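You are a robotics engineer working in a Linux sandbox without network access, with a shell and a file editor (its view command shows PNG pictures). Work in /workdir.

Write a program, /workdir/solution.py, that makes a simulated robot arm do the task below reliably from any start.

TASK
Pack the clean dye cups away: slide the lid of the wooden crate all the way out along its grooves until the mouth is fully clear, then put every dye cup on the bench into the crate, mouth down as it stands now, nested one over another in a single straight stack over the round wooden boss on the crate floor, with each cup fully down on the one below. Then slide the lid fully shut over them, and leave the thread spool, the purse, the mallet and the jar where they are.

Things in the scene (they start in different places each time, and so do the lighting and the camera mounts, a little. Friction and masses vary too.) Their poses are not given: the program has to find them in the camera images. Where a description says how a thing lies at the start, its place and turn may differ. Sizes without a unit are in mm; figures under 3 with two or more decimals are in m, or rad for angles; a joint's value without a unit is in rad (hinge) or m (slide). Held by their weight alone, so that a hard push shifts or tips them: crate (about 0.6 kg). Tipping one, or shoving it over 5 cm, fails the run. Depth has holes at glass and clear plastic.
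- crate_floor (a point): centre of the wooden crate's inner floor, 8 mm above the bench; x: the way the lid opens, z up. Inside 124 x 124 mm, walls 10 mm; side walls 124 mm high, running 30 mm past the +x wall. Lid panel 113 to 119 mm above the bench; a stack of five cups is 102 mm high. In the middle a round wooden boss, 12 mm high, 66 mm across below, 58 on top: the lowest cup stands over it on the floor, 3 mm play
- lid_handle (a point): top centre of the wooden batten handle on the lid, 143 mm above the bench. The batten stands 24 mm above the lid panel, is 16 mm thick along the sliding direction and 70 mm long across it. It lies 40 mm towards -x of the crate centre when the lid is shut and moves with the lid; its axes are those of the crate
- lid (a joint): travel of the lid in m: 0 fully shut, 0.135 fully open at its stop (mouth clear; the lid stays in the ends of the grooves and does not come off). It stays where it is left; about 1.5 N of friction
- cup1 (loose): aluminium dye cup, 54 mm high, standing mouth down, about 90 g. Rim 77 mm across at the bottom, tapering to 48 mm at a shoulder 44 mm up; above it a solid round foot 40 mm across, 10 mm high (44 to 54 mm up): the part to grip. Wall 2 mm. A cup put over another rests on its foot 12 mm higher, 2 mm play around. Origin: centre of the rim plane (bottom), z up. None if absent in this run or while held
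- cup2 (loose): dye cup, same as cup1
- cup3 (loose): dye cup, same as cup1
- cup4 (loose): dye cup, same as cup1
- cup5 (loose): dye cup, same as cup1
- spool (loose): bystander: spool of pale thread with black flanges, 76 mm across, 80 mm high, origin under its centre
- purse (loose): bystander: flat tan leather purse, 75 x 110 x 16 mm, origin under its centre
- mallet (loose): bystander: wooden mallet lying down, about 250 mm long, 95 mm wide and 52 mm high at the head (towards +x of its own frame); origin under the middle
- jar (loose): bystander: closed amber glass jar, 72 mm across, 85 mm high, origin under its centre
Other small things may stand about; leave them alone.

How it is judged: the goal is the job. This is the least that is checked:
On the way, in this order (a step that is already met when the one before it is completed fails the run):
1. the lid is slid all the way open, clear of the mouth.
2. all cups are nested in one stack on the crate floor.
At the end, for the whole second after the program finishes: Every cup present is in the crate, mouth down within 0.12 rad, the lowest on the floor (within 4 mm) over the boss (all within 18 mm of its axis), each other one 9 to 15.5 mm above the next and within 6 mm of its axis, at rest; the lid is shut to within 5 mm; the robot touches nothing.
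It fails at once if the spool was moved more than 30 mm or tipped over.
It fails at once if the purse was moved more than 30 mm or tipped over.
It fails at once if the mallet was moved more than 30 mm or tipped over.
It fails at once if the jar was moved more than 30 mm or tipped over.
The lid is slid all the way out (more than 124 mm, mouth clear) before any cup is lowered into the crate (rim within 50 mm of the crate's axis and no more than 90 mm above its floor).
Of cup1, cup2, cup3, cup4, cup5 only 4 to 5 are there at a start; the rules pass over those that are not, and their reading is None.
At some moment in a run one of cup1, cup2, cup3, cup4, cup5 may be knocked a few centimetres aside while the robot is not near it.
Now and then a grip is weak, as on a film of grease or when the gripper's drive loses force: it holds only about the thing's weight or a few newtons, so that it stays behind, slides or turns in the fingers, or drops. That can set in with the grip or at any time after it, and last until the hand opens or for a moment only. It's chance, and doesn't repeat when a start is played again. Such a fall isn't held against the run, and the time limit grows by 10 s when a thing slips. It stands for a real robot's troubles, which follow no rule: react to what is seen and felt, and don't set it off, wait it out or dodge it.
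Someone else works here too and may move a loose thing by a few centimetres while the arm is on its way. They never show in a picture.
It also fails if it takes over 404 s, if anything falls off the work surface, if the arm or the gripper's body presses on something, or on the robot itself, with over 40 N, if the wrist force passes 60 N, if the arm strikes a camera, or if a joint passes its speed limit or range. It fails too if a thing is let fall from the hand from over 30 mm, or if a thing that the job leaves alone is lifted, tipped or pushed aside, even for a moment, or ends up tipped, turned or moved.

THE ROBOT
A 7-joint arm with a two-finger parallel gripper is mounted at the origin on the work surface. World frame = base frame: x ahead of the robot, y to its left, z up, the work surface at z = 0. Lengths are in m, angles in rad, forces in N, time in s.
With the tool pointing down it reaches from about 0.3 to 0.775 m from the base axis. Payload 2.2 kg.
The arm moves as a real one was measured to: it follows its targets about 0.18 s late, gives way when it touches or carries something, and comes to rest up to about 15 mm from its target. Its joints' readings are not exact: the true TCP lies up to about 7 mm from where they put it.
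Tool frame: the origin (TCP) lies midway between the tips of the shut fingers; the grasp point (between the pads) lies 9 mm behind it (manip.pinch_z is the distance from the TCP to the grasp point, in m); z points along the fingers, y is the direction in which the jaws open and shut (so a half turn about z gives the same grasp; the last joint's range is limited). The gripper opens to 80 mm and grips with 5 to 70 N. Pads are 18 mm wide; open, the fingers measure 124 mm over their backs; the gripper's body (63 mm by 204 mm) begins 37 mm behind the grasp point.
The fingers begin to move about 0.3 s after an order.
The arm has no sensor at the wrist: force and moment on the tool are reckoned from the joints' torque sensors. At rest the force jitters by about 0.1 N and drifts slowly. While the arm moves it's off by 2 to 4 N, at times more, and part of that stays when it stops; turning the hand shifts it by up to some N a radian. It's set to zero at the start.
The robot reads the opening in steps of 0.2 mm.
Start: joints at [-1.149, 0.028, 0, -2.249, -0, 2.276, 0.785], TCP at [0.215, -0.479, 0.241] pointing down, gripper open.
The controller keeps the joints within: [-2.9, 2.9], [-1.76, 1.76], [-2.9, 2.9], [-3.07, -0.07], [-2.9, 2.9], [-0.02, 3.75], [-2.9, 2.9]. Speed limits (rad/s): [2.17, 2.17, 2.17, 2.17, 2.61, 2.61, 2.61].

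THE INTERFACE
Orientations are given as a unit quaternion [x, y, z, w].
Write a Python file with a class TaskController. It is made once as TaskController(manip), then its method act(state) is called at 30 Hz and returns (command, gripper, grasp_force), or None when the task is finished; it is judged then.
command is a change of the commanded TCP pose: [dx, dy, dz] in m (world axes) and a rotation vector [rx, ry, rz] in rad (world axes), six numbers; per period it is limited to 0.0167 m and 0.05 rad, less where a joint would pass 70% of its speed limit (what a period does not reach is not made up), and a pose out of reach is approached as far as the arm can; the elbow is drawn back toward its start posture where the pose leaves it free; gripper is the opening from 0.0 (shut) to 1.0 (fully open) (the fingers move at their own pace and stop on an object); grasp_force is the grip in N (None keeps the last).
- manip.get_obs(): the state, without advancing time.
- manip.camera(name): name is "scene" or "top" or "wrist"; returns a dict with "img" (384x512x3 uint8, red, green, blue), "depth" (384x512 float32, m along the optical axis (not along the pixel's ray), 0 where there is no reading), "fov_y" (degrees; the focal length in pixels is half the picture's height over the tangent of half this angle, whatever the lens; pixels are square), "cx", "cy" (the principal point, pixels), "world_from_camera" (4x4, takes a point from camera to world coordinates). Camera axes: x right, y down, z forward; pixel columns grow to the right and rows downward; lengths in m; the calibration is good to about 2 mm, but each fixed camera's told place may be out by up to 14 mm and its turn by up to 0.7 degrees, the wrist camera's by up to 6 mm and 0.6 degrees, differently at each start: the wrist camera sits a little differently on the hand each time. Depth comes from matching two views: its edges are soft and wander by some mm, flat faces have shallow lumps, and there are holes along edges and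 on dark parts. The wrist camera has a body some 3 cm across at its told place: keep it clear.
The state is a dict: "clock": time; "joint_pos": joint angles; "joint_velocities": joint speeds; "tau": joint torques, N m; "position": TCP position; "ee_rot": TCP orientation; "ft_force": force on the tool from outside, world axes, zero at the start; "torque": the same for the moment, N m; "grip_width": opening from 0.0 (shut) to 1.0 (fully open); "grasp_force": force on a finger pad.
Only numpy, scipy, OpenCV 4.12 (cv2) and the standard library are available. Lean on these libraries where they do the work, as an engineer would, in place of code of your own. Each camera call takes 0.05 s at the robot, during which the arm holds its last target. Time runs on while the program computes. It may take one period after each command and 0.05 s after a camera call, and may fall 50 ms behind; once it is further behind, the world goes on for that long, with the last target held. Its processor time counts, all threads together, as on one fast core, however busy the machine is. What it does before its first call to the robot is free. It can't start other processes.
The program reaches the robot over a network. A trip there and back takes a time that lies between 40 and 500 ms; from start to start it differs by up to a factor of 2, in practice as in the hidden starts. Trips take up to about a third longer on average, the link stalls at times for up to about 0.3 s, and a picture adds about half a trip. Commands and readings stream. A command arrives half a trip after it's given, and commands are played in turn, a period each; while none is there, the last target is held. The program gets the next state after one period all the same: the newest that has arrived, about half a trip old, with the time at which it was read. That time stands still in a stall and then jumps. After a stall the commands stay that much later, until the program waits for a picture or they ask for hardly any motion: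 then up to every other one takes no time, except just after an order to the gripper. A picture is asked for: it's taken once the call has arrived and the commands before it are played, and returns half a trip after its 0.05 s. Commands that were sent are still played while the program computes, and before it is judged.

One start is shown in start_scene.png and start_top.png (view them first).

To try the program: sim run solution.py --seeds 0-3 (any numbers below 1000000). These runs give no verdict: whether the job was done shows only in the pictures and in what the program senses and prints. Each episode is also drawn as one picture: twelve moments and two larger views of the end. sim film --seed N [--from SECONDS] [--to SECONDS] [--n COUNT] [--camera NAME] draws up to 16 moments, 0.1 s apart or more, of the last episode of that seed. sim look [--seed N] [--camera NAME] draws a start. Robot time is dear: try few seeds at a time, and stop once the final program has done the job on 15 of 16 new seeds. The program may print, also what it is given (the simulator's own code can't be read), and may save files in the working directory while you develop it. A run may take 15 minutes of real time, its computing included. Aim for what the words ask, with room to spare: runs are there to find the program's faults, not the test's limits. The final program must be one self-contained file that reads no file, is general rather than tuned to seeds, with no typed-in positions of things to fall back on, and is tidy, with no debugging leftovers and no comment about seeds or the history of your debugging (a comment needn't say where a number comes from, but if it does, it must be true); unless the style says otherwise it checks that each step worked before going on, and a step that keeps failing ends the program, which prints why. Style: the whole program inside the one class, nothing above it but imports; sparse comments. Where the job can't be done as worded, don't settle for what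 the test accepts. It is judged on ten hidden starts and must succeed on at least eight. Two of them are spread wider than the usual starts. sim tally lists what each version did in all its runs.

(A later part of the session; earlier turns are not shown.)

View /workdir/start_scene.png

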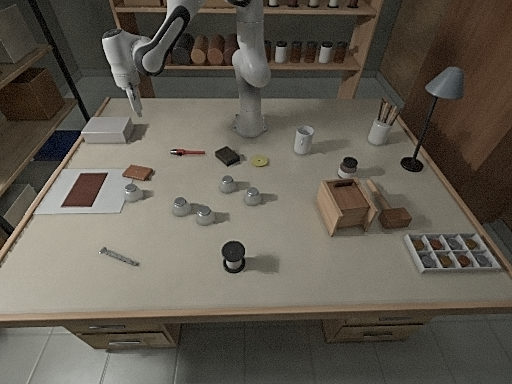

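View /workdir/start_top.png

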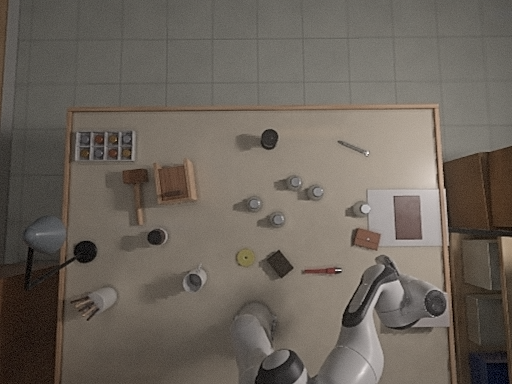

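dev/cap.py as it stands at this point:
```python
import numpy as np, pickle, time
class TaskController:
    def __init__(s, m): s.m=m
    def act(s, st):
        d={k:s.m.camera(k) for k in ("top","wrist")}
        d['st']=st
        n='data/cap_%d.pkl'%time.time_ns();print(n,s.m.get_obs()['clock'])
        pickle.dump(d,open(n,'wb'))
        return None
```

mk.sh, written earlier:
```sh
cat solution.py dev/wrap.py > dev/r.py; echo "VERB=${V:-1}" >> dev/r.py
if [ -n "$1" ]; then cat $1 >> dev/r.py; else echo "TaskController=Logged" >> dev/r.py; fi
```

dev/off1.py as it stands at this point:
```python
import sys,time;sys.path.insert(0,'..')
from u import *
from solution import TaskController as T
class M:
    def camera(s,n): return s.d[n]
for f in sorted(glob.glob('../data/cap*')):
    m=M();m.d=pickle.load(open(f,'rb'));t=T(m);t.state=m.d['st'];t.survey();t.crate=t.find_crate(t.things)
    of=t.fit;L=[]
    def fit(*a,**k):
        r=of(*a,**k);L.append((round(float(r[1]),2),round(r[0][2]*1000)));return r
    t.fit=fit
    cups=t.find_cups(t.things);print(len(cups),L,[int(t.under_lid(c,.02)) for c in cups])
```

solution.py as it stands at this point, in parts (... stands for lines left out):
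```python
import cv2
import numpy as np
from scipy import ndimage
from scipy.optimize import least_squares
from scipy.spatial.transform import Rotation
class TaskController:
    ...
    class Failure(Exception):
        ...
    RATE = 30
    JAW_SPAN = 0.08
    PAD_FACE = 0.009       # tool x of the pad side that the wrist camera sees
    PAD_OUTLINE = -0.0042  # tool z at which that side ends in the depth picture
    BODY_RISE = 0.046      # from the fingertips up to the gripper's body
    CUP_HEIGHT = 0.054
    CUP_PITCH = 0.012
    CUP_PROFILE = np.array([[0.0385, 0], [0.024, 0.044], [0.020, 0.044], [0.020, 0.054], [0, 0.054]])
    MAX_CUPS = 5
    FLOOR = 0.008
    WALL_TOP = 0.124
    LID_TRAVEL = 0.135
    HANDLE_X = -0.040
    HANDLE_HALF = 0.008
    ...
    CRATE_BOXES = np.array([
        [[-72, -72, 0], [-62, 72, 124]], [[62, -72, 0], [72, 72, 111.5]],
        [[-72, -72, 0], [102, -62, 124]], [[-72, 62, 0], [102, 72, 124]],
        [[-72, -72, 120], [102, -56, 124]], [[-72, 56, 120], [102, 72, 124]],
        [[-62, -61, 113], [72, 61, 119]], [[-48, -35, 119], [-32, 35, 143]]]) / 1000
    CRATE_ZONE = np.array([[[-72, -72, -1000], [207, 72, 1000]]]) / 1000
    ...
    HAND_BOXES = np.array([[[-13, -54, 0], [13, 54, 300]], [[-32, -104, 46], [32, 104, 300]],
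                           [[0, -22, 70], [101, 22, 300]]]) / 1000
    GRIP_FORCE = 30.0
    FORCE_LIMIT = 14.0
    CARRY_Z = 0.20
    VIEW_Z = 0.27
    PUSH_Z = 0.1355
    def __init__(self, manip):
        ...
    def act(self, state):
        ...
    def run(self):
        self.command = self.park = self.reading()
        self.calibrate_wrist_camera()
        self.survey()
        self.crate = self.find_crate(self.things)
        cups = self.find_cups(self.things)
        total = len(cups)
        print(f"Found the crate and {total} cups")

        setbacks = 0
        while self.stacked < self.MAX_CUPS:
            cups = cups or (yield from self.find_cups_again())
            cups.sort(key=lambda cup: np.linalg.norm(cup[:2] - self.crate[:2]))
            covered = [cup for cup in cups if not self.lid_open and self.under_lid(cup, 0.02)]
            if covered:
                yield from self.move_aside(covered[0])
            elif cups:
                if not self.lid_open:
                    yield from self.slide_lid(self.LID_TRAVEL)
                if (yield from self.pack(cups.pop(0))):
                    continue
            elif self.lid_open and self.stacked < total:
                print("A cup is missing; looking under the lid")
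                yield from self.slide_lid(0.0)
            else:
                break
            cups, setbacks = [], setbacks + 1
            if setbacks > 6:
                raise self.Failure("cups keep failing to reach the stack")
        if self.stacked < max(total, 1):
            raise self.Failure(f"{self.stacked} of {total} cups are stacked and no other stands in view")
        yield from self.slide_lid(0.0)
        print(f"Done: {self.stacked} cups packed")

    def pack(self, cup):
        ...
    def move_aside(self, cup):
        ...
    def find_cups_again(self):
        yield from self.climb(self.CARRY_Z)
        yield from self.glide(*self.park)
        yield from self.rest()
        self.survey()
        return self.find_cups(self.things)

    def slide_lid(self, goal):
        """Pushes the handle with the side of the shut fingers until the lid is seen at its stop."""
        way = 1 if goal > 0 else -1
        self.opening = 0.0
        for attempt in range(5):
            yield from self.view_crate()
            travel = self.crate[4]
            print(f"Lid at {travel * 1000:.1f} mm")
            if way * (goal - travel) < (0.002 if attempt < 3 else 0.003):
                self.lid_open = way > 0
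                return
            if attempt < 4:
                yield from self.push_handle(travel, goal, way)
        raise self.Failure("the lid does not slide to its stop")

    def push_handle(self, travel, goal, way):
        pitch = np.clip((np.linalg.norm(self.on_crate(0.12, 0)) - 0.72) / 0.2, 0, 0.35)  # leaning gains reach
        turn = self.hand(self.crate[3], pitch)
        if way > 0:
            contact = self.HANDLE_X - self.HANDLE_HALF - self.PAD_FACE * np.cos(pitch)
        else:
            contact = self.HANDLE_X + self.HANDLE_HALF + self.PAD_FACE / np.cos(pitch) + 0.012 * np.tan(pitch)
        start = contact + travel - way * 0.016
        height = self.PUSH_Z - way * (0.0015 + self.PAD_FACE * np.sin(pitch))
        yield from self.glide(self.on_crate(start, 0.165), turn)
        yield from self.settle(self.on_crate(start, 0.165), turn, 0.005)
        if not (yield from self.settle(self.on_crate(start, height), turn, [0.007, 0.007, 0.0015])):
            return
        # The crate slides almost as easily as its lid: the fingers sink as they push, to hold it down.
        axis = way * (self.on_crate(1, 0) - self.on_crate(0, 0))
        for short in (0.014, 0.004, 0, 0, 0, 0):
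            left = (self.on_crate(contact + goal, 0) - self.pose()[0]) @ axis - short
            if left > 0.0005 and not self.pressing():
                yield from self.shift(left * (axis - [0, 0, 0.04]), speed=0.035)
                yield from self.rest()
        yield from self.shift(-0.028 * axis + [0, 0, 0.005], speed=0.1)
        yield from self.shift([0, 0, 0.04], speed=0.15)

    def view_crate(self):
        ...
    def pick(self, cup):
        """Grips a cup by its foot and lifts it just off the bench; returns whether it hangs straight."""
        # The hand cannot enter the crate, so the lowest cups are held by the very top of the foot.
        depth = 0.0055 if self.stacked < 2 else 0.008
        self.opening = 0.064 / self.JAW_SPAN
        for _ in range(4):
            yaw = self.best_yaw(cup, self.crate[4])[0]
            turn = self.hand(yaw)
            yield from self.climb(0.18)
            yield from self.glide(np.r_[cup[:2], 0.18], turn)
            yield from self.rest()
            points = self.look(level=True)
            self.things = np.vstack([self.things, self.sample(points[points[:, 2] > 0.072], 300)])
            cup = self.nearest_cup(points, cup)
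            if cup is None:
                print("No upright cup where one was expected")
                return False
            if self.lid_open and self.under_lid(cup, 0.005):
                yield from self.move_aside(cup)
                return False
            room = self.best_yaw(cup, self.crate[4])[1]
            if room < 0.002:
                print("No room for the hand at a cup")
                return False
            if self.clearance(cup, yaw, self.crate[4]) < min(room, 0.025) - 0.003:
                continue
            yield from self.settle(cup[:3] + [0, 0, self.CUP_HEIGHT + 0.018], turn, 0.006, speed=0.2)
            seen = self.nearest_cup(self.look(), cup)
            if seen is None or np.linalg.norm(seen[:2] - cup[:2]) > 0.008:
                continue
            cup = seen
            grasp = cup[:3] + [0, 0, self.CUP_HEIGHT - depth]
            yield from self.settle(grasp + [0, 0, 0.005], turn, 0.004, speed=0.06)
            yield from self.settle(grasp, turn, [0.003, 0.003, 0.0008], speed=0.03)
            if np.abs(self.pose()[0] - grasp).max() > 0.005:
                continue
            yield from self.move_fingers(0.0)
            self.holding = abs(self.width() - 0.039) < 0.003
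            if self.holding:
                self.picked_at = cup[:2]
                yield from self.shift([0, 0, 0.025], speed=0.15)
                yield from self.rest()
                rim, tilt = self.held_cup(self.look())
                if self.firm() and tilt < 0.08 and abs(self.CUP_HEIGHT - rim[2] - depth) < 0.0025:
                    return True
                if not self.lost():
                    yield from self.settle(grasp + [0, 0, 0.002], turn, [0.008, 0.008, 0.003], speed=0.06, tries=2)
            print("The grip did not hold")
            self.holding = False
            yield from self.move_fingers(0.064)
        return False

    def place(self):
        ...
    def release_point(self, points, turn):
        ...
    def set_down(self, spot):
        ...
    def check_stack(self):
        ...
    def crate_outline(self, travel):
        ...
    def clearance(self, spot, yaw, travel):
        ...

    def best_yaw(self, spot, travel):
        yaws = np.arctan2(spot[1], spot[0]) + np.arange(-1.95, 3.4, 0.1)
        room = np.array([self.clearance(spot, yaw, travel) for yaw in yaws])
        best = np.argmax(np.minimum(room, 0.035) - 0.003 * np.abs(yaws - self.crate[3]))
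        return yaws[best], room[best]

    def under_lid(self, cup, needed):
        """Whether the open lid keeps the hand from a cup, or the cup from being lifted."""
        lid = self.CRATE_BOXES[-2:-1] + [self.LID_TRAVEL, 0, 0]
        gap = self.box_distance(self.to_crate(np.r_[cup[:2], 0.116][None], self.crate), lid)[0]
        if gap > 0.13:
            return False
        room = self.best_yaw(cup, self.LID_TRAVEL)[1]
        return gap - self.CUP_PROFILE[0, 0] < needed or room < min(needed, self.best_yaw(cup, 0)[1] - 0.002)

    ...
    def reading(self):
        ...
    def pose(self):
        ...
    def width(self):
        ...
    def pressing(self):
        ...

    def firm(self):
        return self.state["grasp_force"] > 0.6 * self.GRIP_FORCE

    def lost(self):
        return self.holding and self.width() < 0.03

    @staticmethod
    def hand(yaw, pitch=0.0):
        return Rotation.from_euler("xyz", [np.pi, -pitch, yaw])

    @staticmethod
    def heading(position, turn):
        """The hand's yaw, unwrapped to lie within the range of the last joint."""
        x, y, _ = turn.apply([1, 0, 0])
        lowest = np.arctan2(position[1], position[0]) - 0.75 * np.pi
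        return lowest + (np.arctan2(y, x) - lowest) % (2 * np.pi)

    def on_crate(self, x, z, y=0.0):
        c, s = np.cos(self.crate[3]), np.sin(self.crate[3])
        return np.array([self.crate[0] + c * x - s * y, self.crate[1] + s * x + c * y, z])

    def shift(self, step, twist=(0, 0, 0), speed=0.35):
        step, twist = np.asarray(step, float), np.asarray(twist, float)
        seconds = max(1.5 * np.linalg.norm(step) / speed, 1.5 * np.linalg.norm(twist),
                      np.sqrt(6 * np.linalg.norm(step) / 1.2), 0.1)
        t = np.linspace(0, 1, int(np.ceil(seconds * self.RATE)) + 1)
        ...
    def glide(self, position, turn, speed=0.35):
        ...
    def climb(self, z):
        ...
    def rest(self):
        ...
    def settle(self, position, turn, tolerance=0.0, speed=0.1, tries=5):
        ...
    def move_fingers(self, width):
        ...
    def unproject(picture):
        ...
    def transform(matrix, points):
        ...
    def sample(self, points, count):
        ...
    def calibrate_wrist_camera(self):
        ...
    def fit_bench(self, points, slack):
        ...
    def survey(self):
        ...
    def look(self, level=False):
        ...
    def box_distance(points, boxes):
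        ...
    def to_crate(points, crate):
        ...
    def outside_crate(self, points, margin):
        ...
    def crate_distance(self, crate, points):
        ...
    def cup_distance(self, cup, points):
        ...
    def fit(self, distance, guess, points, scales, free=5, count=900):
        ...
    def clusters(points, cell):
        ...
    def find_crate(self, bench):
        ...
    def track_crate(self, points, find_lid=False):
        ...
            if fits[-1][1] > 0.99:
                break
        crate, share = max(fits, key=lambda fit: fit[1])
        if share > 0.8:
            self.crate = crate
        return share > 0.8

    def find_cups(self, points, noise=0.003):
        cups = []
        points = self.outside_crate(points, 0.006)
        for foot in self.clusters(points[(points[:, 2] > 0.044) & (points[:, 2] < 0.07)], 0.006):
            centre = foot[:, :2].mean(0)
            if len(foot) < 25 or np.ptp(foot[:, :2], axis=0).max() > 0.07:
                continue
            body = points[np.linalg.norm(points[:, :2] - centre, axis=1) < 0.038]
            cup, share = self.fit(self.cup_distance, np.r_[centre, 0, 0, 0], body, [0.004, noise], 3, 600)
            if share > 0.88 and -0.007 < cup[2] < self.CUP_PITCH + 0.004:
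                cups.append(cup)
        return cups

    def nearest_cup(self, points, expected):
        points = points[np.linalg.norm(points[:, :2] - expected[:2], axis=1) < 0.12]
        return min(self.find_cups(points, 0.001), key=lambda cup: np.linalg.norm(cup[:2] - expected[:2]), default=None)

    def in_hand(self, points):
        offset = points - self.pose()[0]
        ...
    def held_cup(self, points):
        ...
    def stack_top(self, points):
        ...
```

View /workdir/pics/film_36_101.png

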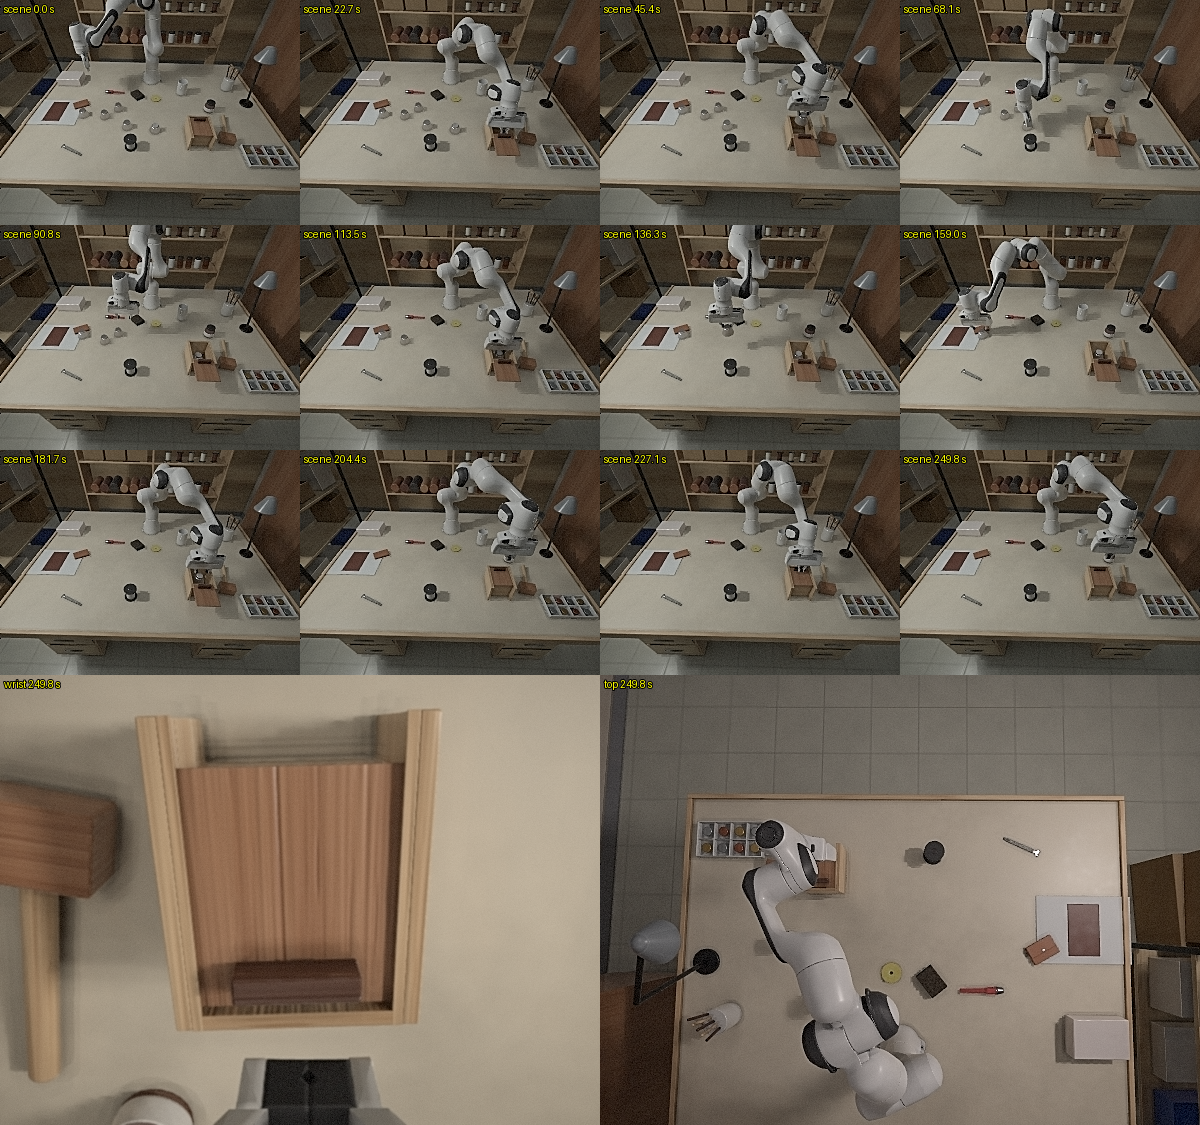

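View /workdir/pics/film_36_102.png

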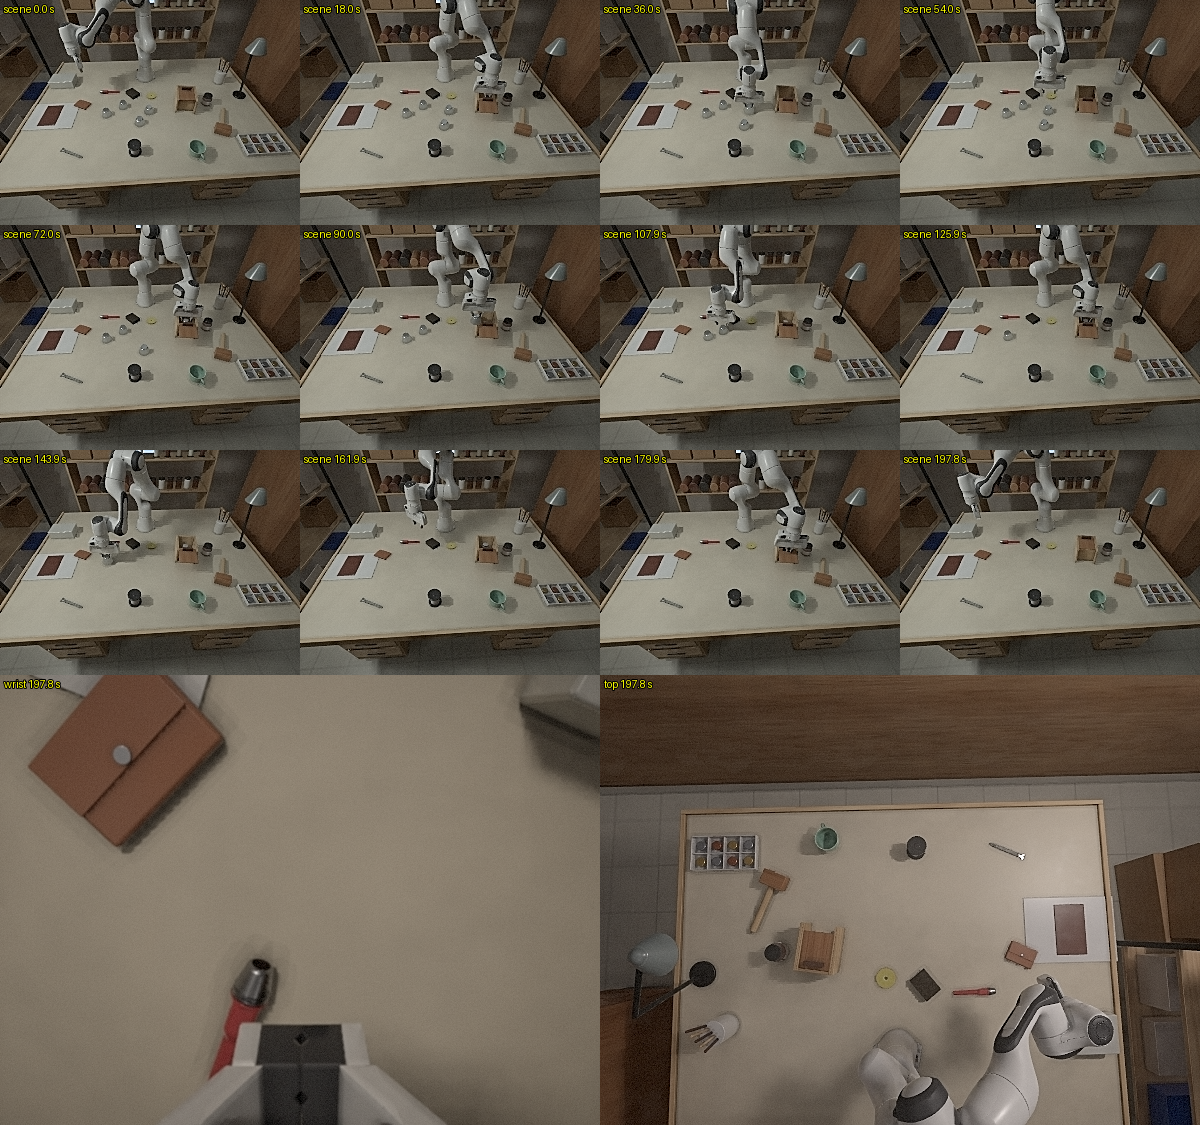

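```bash
cd /workdir; sim film --seed 102 --from 26 --to 71 --n 16; sim tally | tail -3
```

```bash
cd /workdir; sim film --seed 102 --from 28 --to 66 --n 16 --camera wrist; sim look --seed 102 --camera top; ls -t pics | head -3
```

```text
picture: /workdir/pics/part_3_102.png
version 9, dev/r.py: 2 runs, on seeds 1,6; peak wrist force 3 N, highest fall 119 mm, largest shift of a thing to be left alone 0 mm
version 10, dev/r.py: 2 runs, on seeds 1,8; peak wrist force 3 N, highest fall 104 mm, largest shift of a thing to be left alone 0 mm
version 11, solution.py as it stands: 4 runs, on seeds 100-103; peak wrist force 5 N, highest fall 11 mm, largest shift of a thing to be left alone 6 mm
```

```text
picture: /workdir/pics/part_4_102.png
picture: /workdir/pics/look_5.png
look_5.png
part_4_102.png
part_3_102.png
```

View /workdir/pics/part_3_102.png

View /workdir/pics/part_4_102.png

View /workdir/pics/look_5.png

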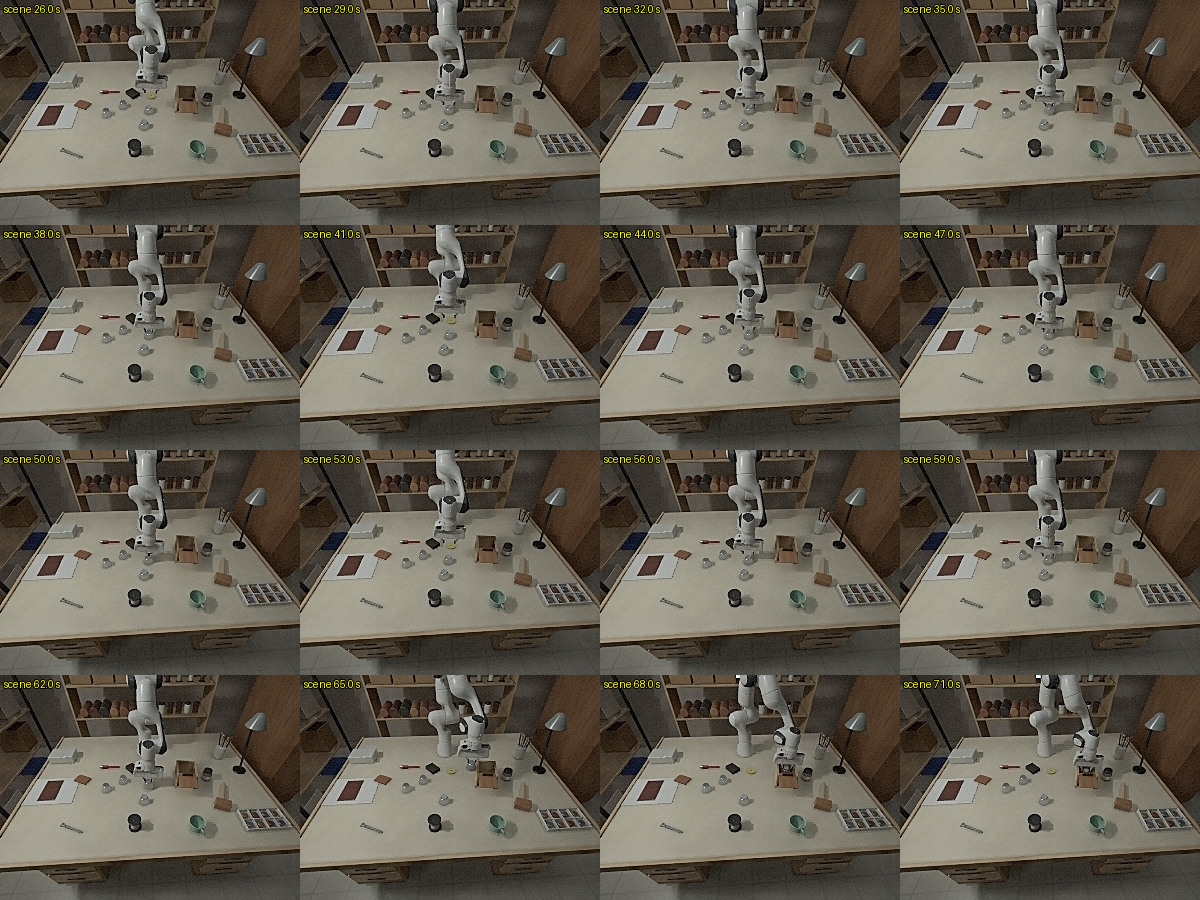

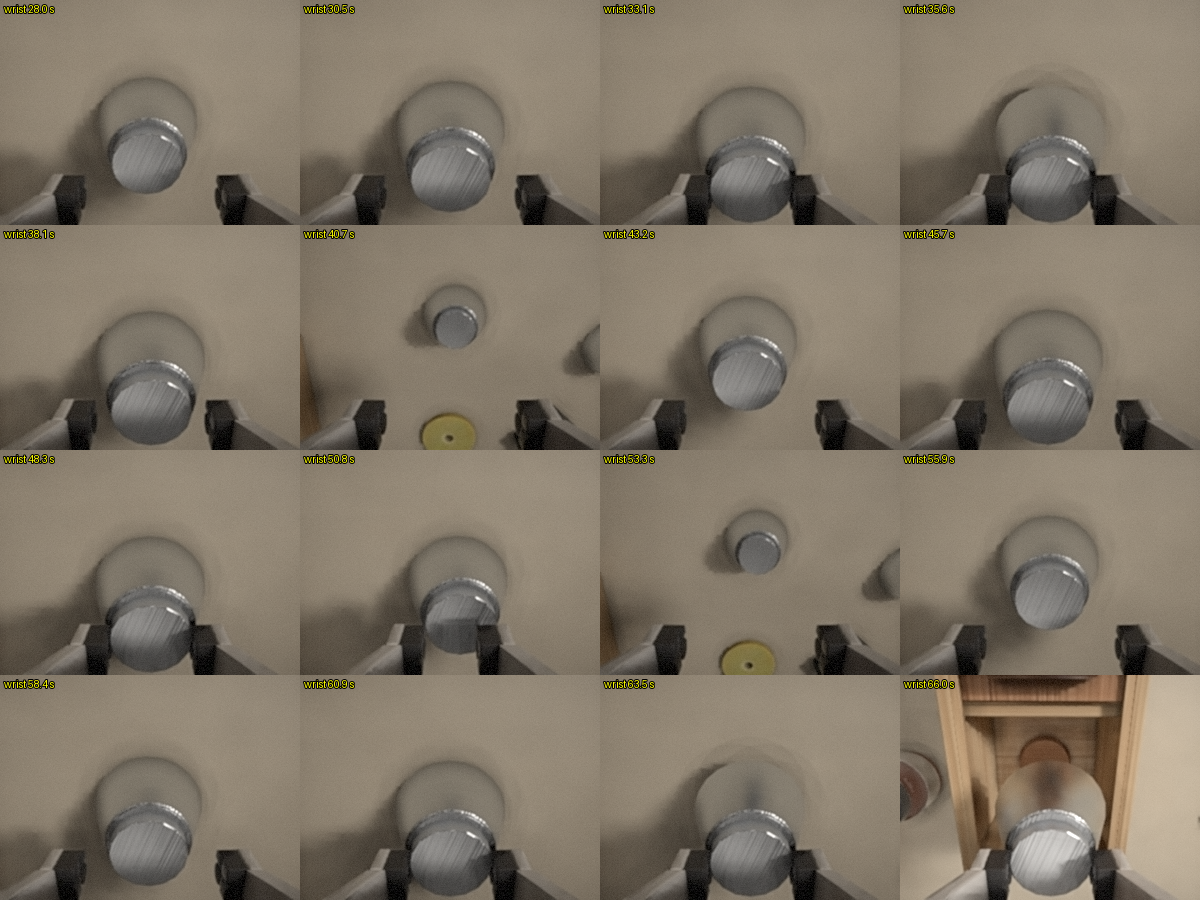

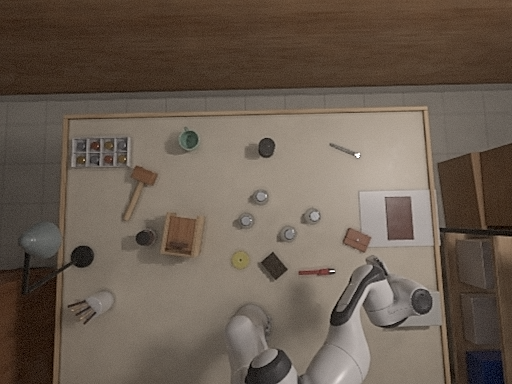

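```bash
cd /workdir; rm data/cap_*; sim run dev/cap.py --seeds 102 | grep cap_; cat >> dev/off1.py <<'E'
    print(np.array(cups))
E
(cd dev; python3 off1.py); for s in 100:169 101:249 103:198; do sim film --seed ${s%:*} --from 0 --to ${s#*:} --n 2 --camera top; done; python3 -c "
import cv2,glob
for f in sorted(glob.glob('pics/part_*')): print(f,cv2.imread(f).shape)"
```

```text
    data/cap_1799229100522201639.pkl 0.9083
5 [(0.9, 15), (0.53, 57), (1.0, -1), (0.98, -3), (0.99, 0), (0.99, 0)] [0, 0, 0, 0, 0]
[[ 0.1124 -0.7964  0.0154  0.      0.    ]
 [ 0.3932 -0.1763 -0.0013  0.      0.    ]
 [ 0.4555  0.0156 -0.0033  0.      0.    ]
 [ 0.471  -0.2923 -0.0003  0.      0.    ]
 [ 0.5645 -0.0528 -0.0003  0.      0.    ]]
picture: /workdir/pics/part_5_100.png
picture: /workdir/pics/part_6_101.png
picture: /workdir/pics/part_7_103.png
pics/part_0_2.png (675, 1200, 3)
pics/part_1_5.png (900, 1200, 3)
pics/part_2_6.png (900, 1200, 3)
pics/part_3_102.png (900, 1200, 3)
pics/part_4_102.png (900, 1200, 3)
pics/part_5_100.png (450, 1200, 3)
pics/part_6_101.png (450, 1200, 3)
pics/part_7_103.png (450, 1200, 3)
```

```bash
cd /workdir; sim film --seed 102 --from 0 --to 197 --n 2 --camera top; python3 -c "
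import cv2,numpy as np
o=[]
for f in ('5_100','6_101','8_102','7_103'):
    a=cv2.imread('pics/part_%s.png'%f);A,B=[cv2.GaussianBlur(x,(0,0),.8) for x in (a[:,:600],a[:,600:])]
    d=np.clip(128+3*(B.astype(int)-A),0,255).astype('u1');o.append(cv2.resize(d[120:380,60:540],None,fx=2,fy=2))
cv2.imwrite('dev/a.png',np.vstack([np.hstack(o[:2]),np.hstack(o[2:])]))"
```

View /workdir/dev/a.png

```text
picture: /workdir/pics/part_8_102.png
```

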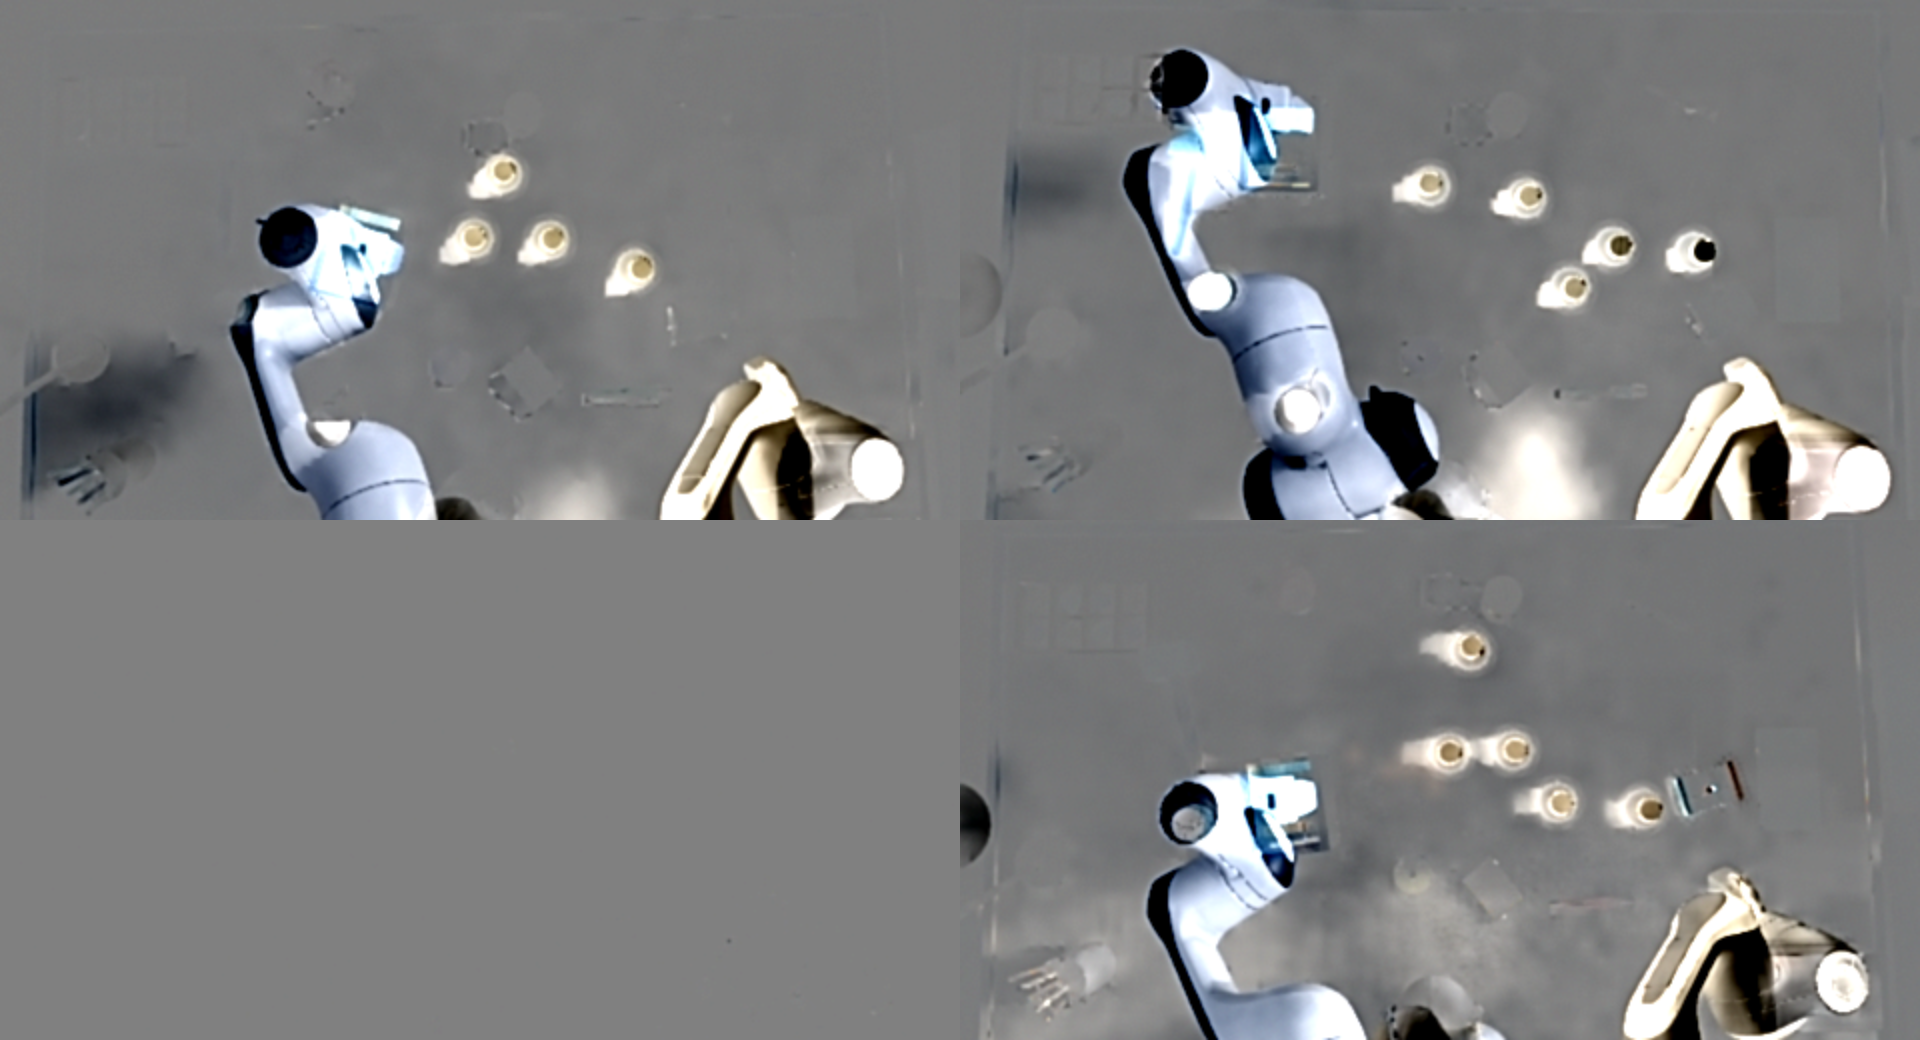

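```bash
cd /workdir; sim film --seed 103 --from 15 --to 30 --n 2 --camera top;  sim film --seed 103 --from 134 --to 164 --n 16 --camera wrist; python3 -c "
import cv2,numpy as np
a=cv2.imread('pics/part_9_103.png');A,B=[cv2.GaussianBlur(x,(0,0),.8) for x in (a[:,:600],a[:,600:])]
d=np.clip(128+3*(B.astype(int)-A),0,255).astype('u1');cv2.imwrite('dev/a.png',cv2.resize(d[120:380,60:540],None,fx=2,fy=2))"
```

View /workdir/dev/a.png

View /workdir/pics/part_10_103.png

```text
picture: /workdir/pics/part_9_103.png
picture: /workdir/pics/part_10_103.png
```

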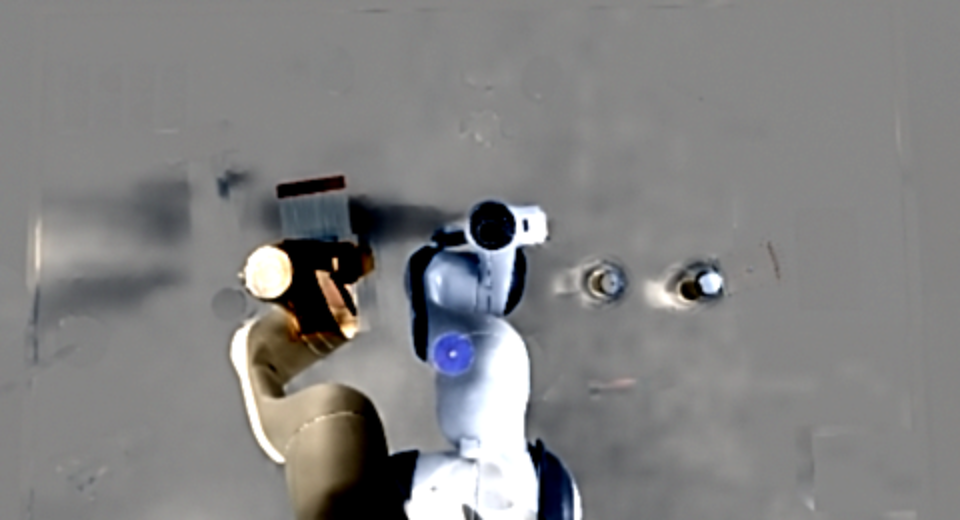

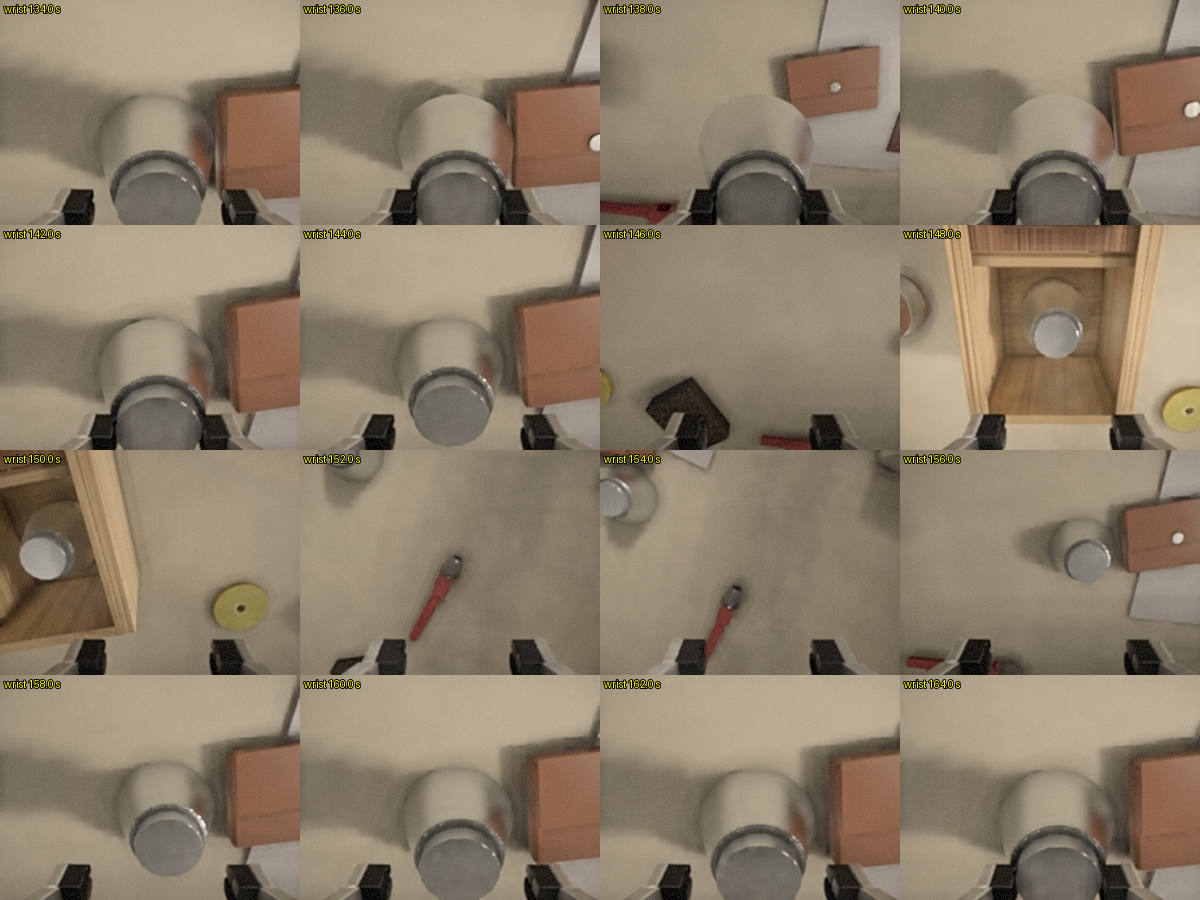

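```bash
cd /workdir; python3 - <<'E'
s=open('solution.py').read()
def rep(a,b):
    global s
    assert s.count(a)==1,a
    s=s.replace(a,b)
rep("""        self.opening = 0.0
        for attempt""","""        self.opening = 0.0
        extra = 0.0
        for attempt""")
rep("""            if attempt < 4:
                yield from self.push_handle(travel, goal, way)""","""            if attempt and abs(goal - travel) < 0.008:
                extra = min(extra + 0.7 * abs(goal - travel), 0.005)
            if attempt < 4:
                yield from self.push_handle(travel, goal + way * extra, way)""")
rep("0.012 * np.tan(pitch)","0.004 * np.tan(pitch)")
rep("""            grasp = cup[:3] + [0, 0, self.CUP_HEIGHT - depth]
""","""            away = self.away_from_neighbours(points, cup)
            grasp = cup[:3] + 0.002 * away + [0, 0, self.CUP_HEIGHT - depth]
""")
rep("""                self.picked_at = cup[:2]
                yield from self.shift([0, 0, 0.025], speed=0.15)
""","""                self.picked_at = (cup[:3] + 0.015 * away)[:2]
                yield from self.shift(0.010 * away, speed=0.04)
                yield from self.shift(0.005 * away + [0, 0, 0.025], speed=0.15)
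""")
rep("""                    yield from self.settle(grasp + [0, 0, 0.002], turn, [0.008, 0.008, 0.003], speed=0.06, tries=2)
""","""                    back = np.r_[self.picked_at, grasp[2] + 0.002]
                    yield from self.settle(back, turn, [0.008, 0.008, 0.003], speed=0.06, tries=2)
""")
rep("""    def under_lid(""",'''    @staticmethod
    def away_from_neighbours(points, cup):
        """The level direction that leads a cup clear of what nearly touches it; zero if nothing does."""
        offset = (points - cup[:3]) * [1, 1, 0]
        distance = np.linalg.norm(offset, axis=1)
        close = (distance > 0.042) & (distance < 0.053)
        if close.sum() < 15:
            return np.zeros(3)
        return -(offset[close] / distance[close, None]).mean(0)

    def under_lid(''')
rep("""        total = len(cups)
""","""        total = len(cups)
""")
rep("""        self.crate = self.find_crate(self.things)
        cups = self.find_cups(self.things)
""","""        self.crate = self.find_crate(self.things)
        cups = self.surveyed_cups()
""")
rep("""        return self.find_cups(self.things)

""","""        return self.surveyed_cups(nested=True)

""")
rep("""    def nearest_cup(""",'''    def surveyed_cups(self, nested=False):
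        """The cups in the last survey, without things that its edge cuts to a cup's size."""
        return [cup for cup in self.find_cups(self.things, 0.003)
                if cup[0] > 0.15 and 0.27 < np.hypot(*cup[:2]) < 0.87 and (nested or cup[2] < 0.007)]

    def nearest_cup(''')
rep("def find_cups(self, points, noise=0.003):","def find_cups(self, points, noise):")
open('solution.py','w').write(s)
E
sed -i 's/t.find_cups(t.things)/t.surveyed_cups()/' dev/off1.py; (cd dev; python3 off1.py)
cat > dev/aw.py <<'E'
class TaskController(Logged):
    def away_from_neighbours(s,P,c):
        r=Base.away_from_neighbours(P,c); d=np.linalg.norm((P-c[:3])[:,:2],axis=1); s.say('away',r,((d>.042)&(d<.053)).sum()); return r
E
V=0 sh mk.sh dev/aw.py; sim run dev/r.py --seeds 101,103; sim tally | tail -2
```

```text
4 [(0.9, 15), (0.53, 57), (1.0, -1), (0.98, -3), (0.99, 0), (0.99, 0)] [0, 0, 0, 0]
[[ 0.3932 -0.1763 -0.0013  0.      0.    ]
 [ 0.4555  0.0156 -0.0033  0.      0.    ]
 [ 0.471  -0.2923 -0.0003  0.      0.    ]
 [ 0.5645 -0.0528 -0.0003  0.      0.    ]]
seed 101: ran (2.01 s)
  peaks (forces smoothed over 0.04 s; joint_speed as a share of its limit): {'wrist_N': 0.08, 'joint_speed': 0.0}
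  printed:
    Traceback (most recent call last):
      File "/workdir/dev/r.py", line 720, in act
        try: r=Base.act(s, st)
               ~~~~~~~~^^^^^^^
      File "/workdir/dev/r.py", line 71, in act
        return next(self.job), self.opening, self.GRIP_FORCE
               ~~~~^^^^^^^^^^
      File "/workdir/dev/r.py", line 82, in run
        self.calibrate_wrist_camera()
        ~~~~~~~~~~~~~~~~~~~~~~~~~~~^^
      File "/workdir/dev/r.py", line 491, in calibrate_wrist_camera
        picture = self.manip.camera("wrist")
      File "/workdir/dev/r.py", line 713, in camera
        c=s.m.camera(n); s.o.pics.append(dict(c,n=n,st=s.m.get_obs(),holding=s.o.holding,crate=getattr(s.o,'crate',np.zeros(5)).copy(),lean=s.o.lean,rise=s.o.rise)); return c
                                                                                               ^^^^^^^^^^^^^^^^^^^^^^^^^^^^^^^^^^^^^
    AttributeError: 'NoneType' object has no attribute 'copy'
    
    data/run_415737477.pkl
seed 103: ran (1.77 s)
  peaks (forces smoothed over 0.04 s; joint_speed as a share of its limit): {'wrist_N': 0.08, 'joint_speed': 0.0}
  printed:
    Traceback (most recent call last):
      File "/workdir/dev/r.py", line 720, in act
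        try: r=Base.act(s, st)
               ~~~~~~~~^^^^^^^
      File "/workdir/dev/r.py", line 71, in act
        return next(self.job), self.opening, self.GRIP_FORCE
               ~~~~^^^^^^^^^^
      File "/workdir/dev/r.py", line 82, in run
        self.calibrate_wrist_camera()
        ~~~~~~~~~~~~~~~~~~~~~~~~~~~^^
      File "/workdir/dev/r.py", line 491, in calibrate_wrist_camera
        picture = self.manip.camera("wrist")
      File "/workdir/dev/r.py", line 713, in camera
        c=s.m.camera(n); s.o.pics.append(dict(c,n=n,st=s.m.get_obs(),holding=s.o.holding,crate=getattr(s.o,'crate',np.zeros(5)).copy(),lean=s.o.lean,rise=s.o.rise)); return c
                                                                                               ^^^^^^^^^^^^^^^^^^^^^^^^^^^^^^^^^^^^^
    AttributeError: 'NoneType' object has no attribute 'copy'
    
    data/run_379531703.pkl
2 run
version 12, dev/r.py: 2 runs, on seeds 101,103; peak wrist force 0 N, highest fall 0 mm, largest shift of a thing to be left alone 0 mm
The program as it stands hasn't run.
```

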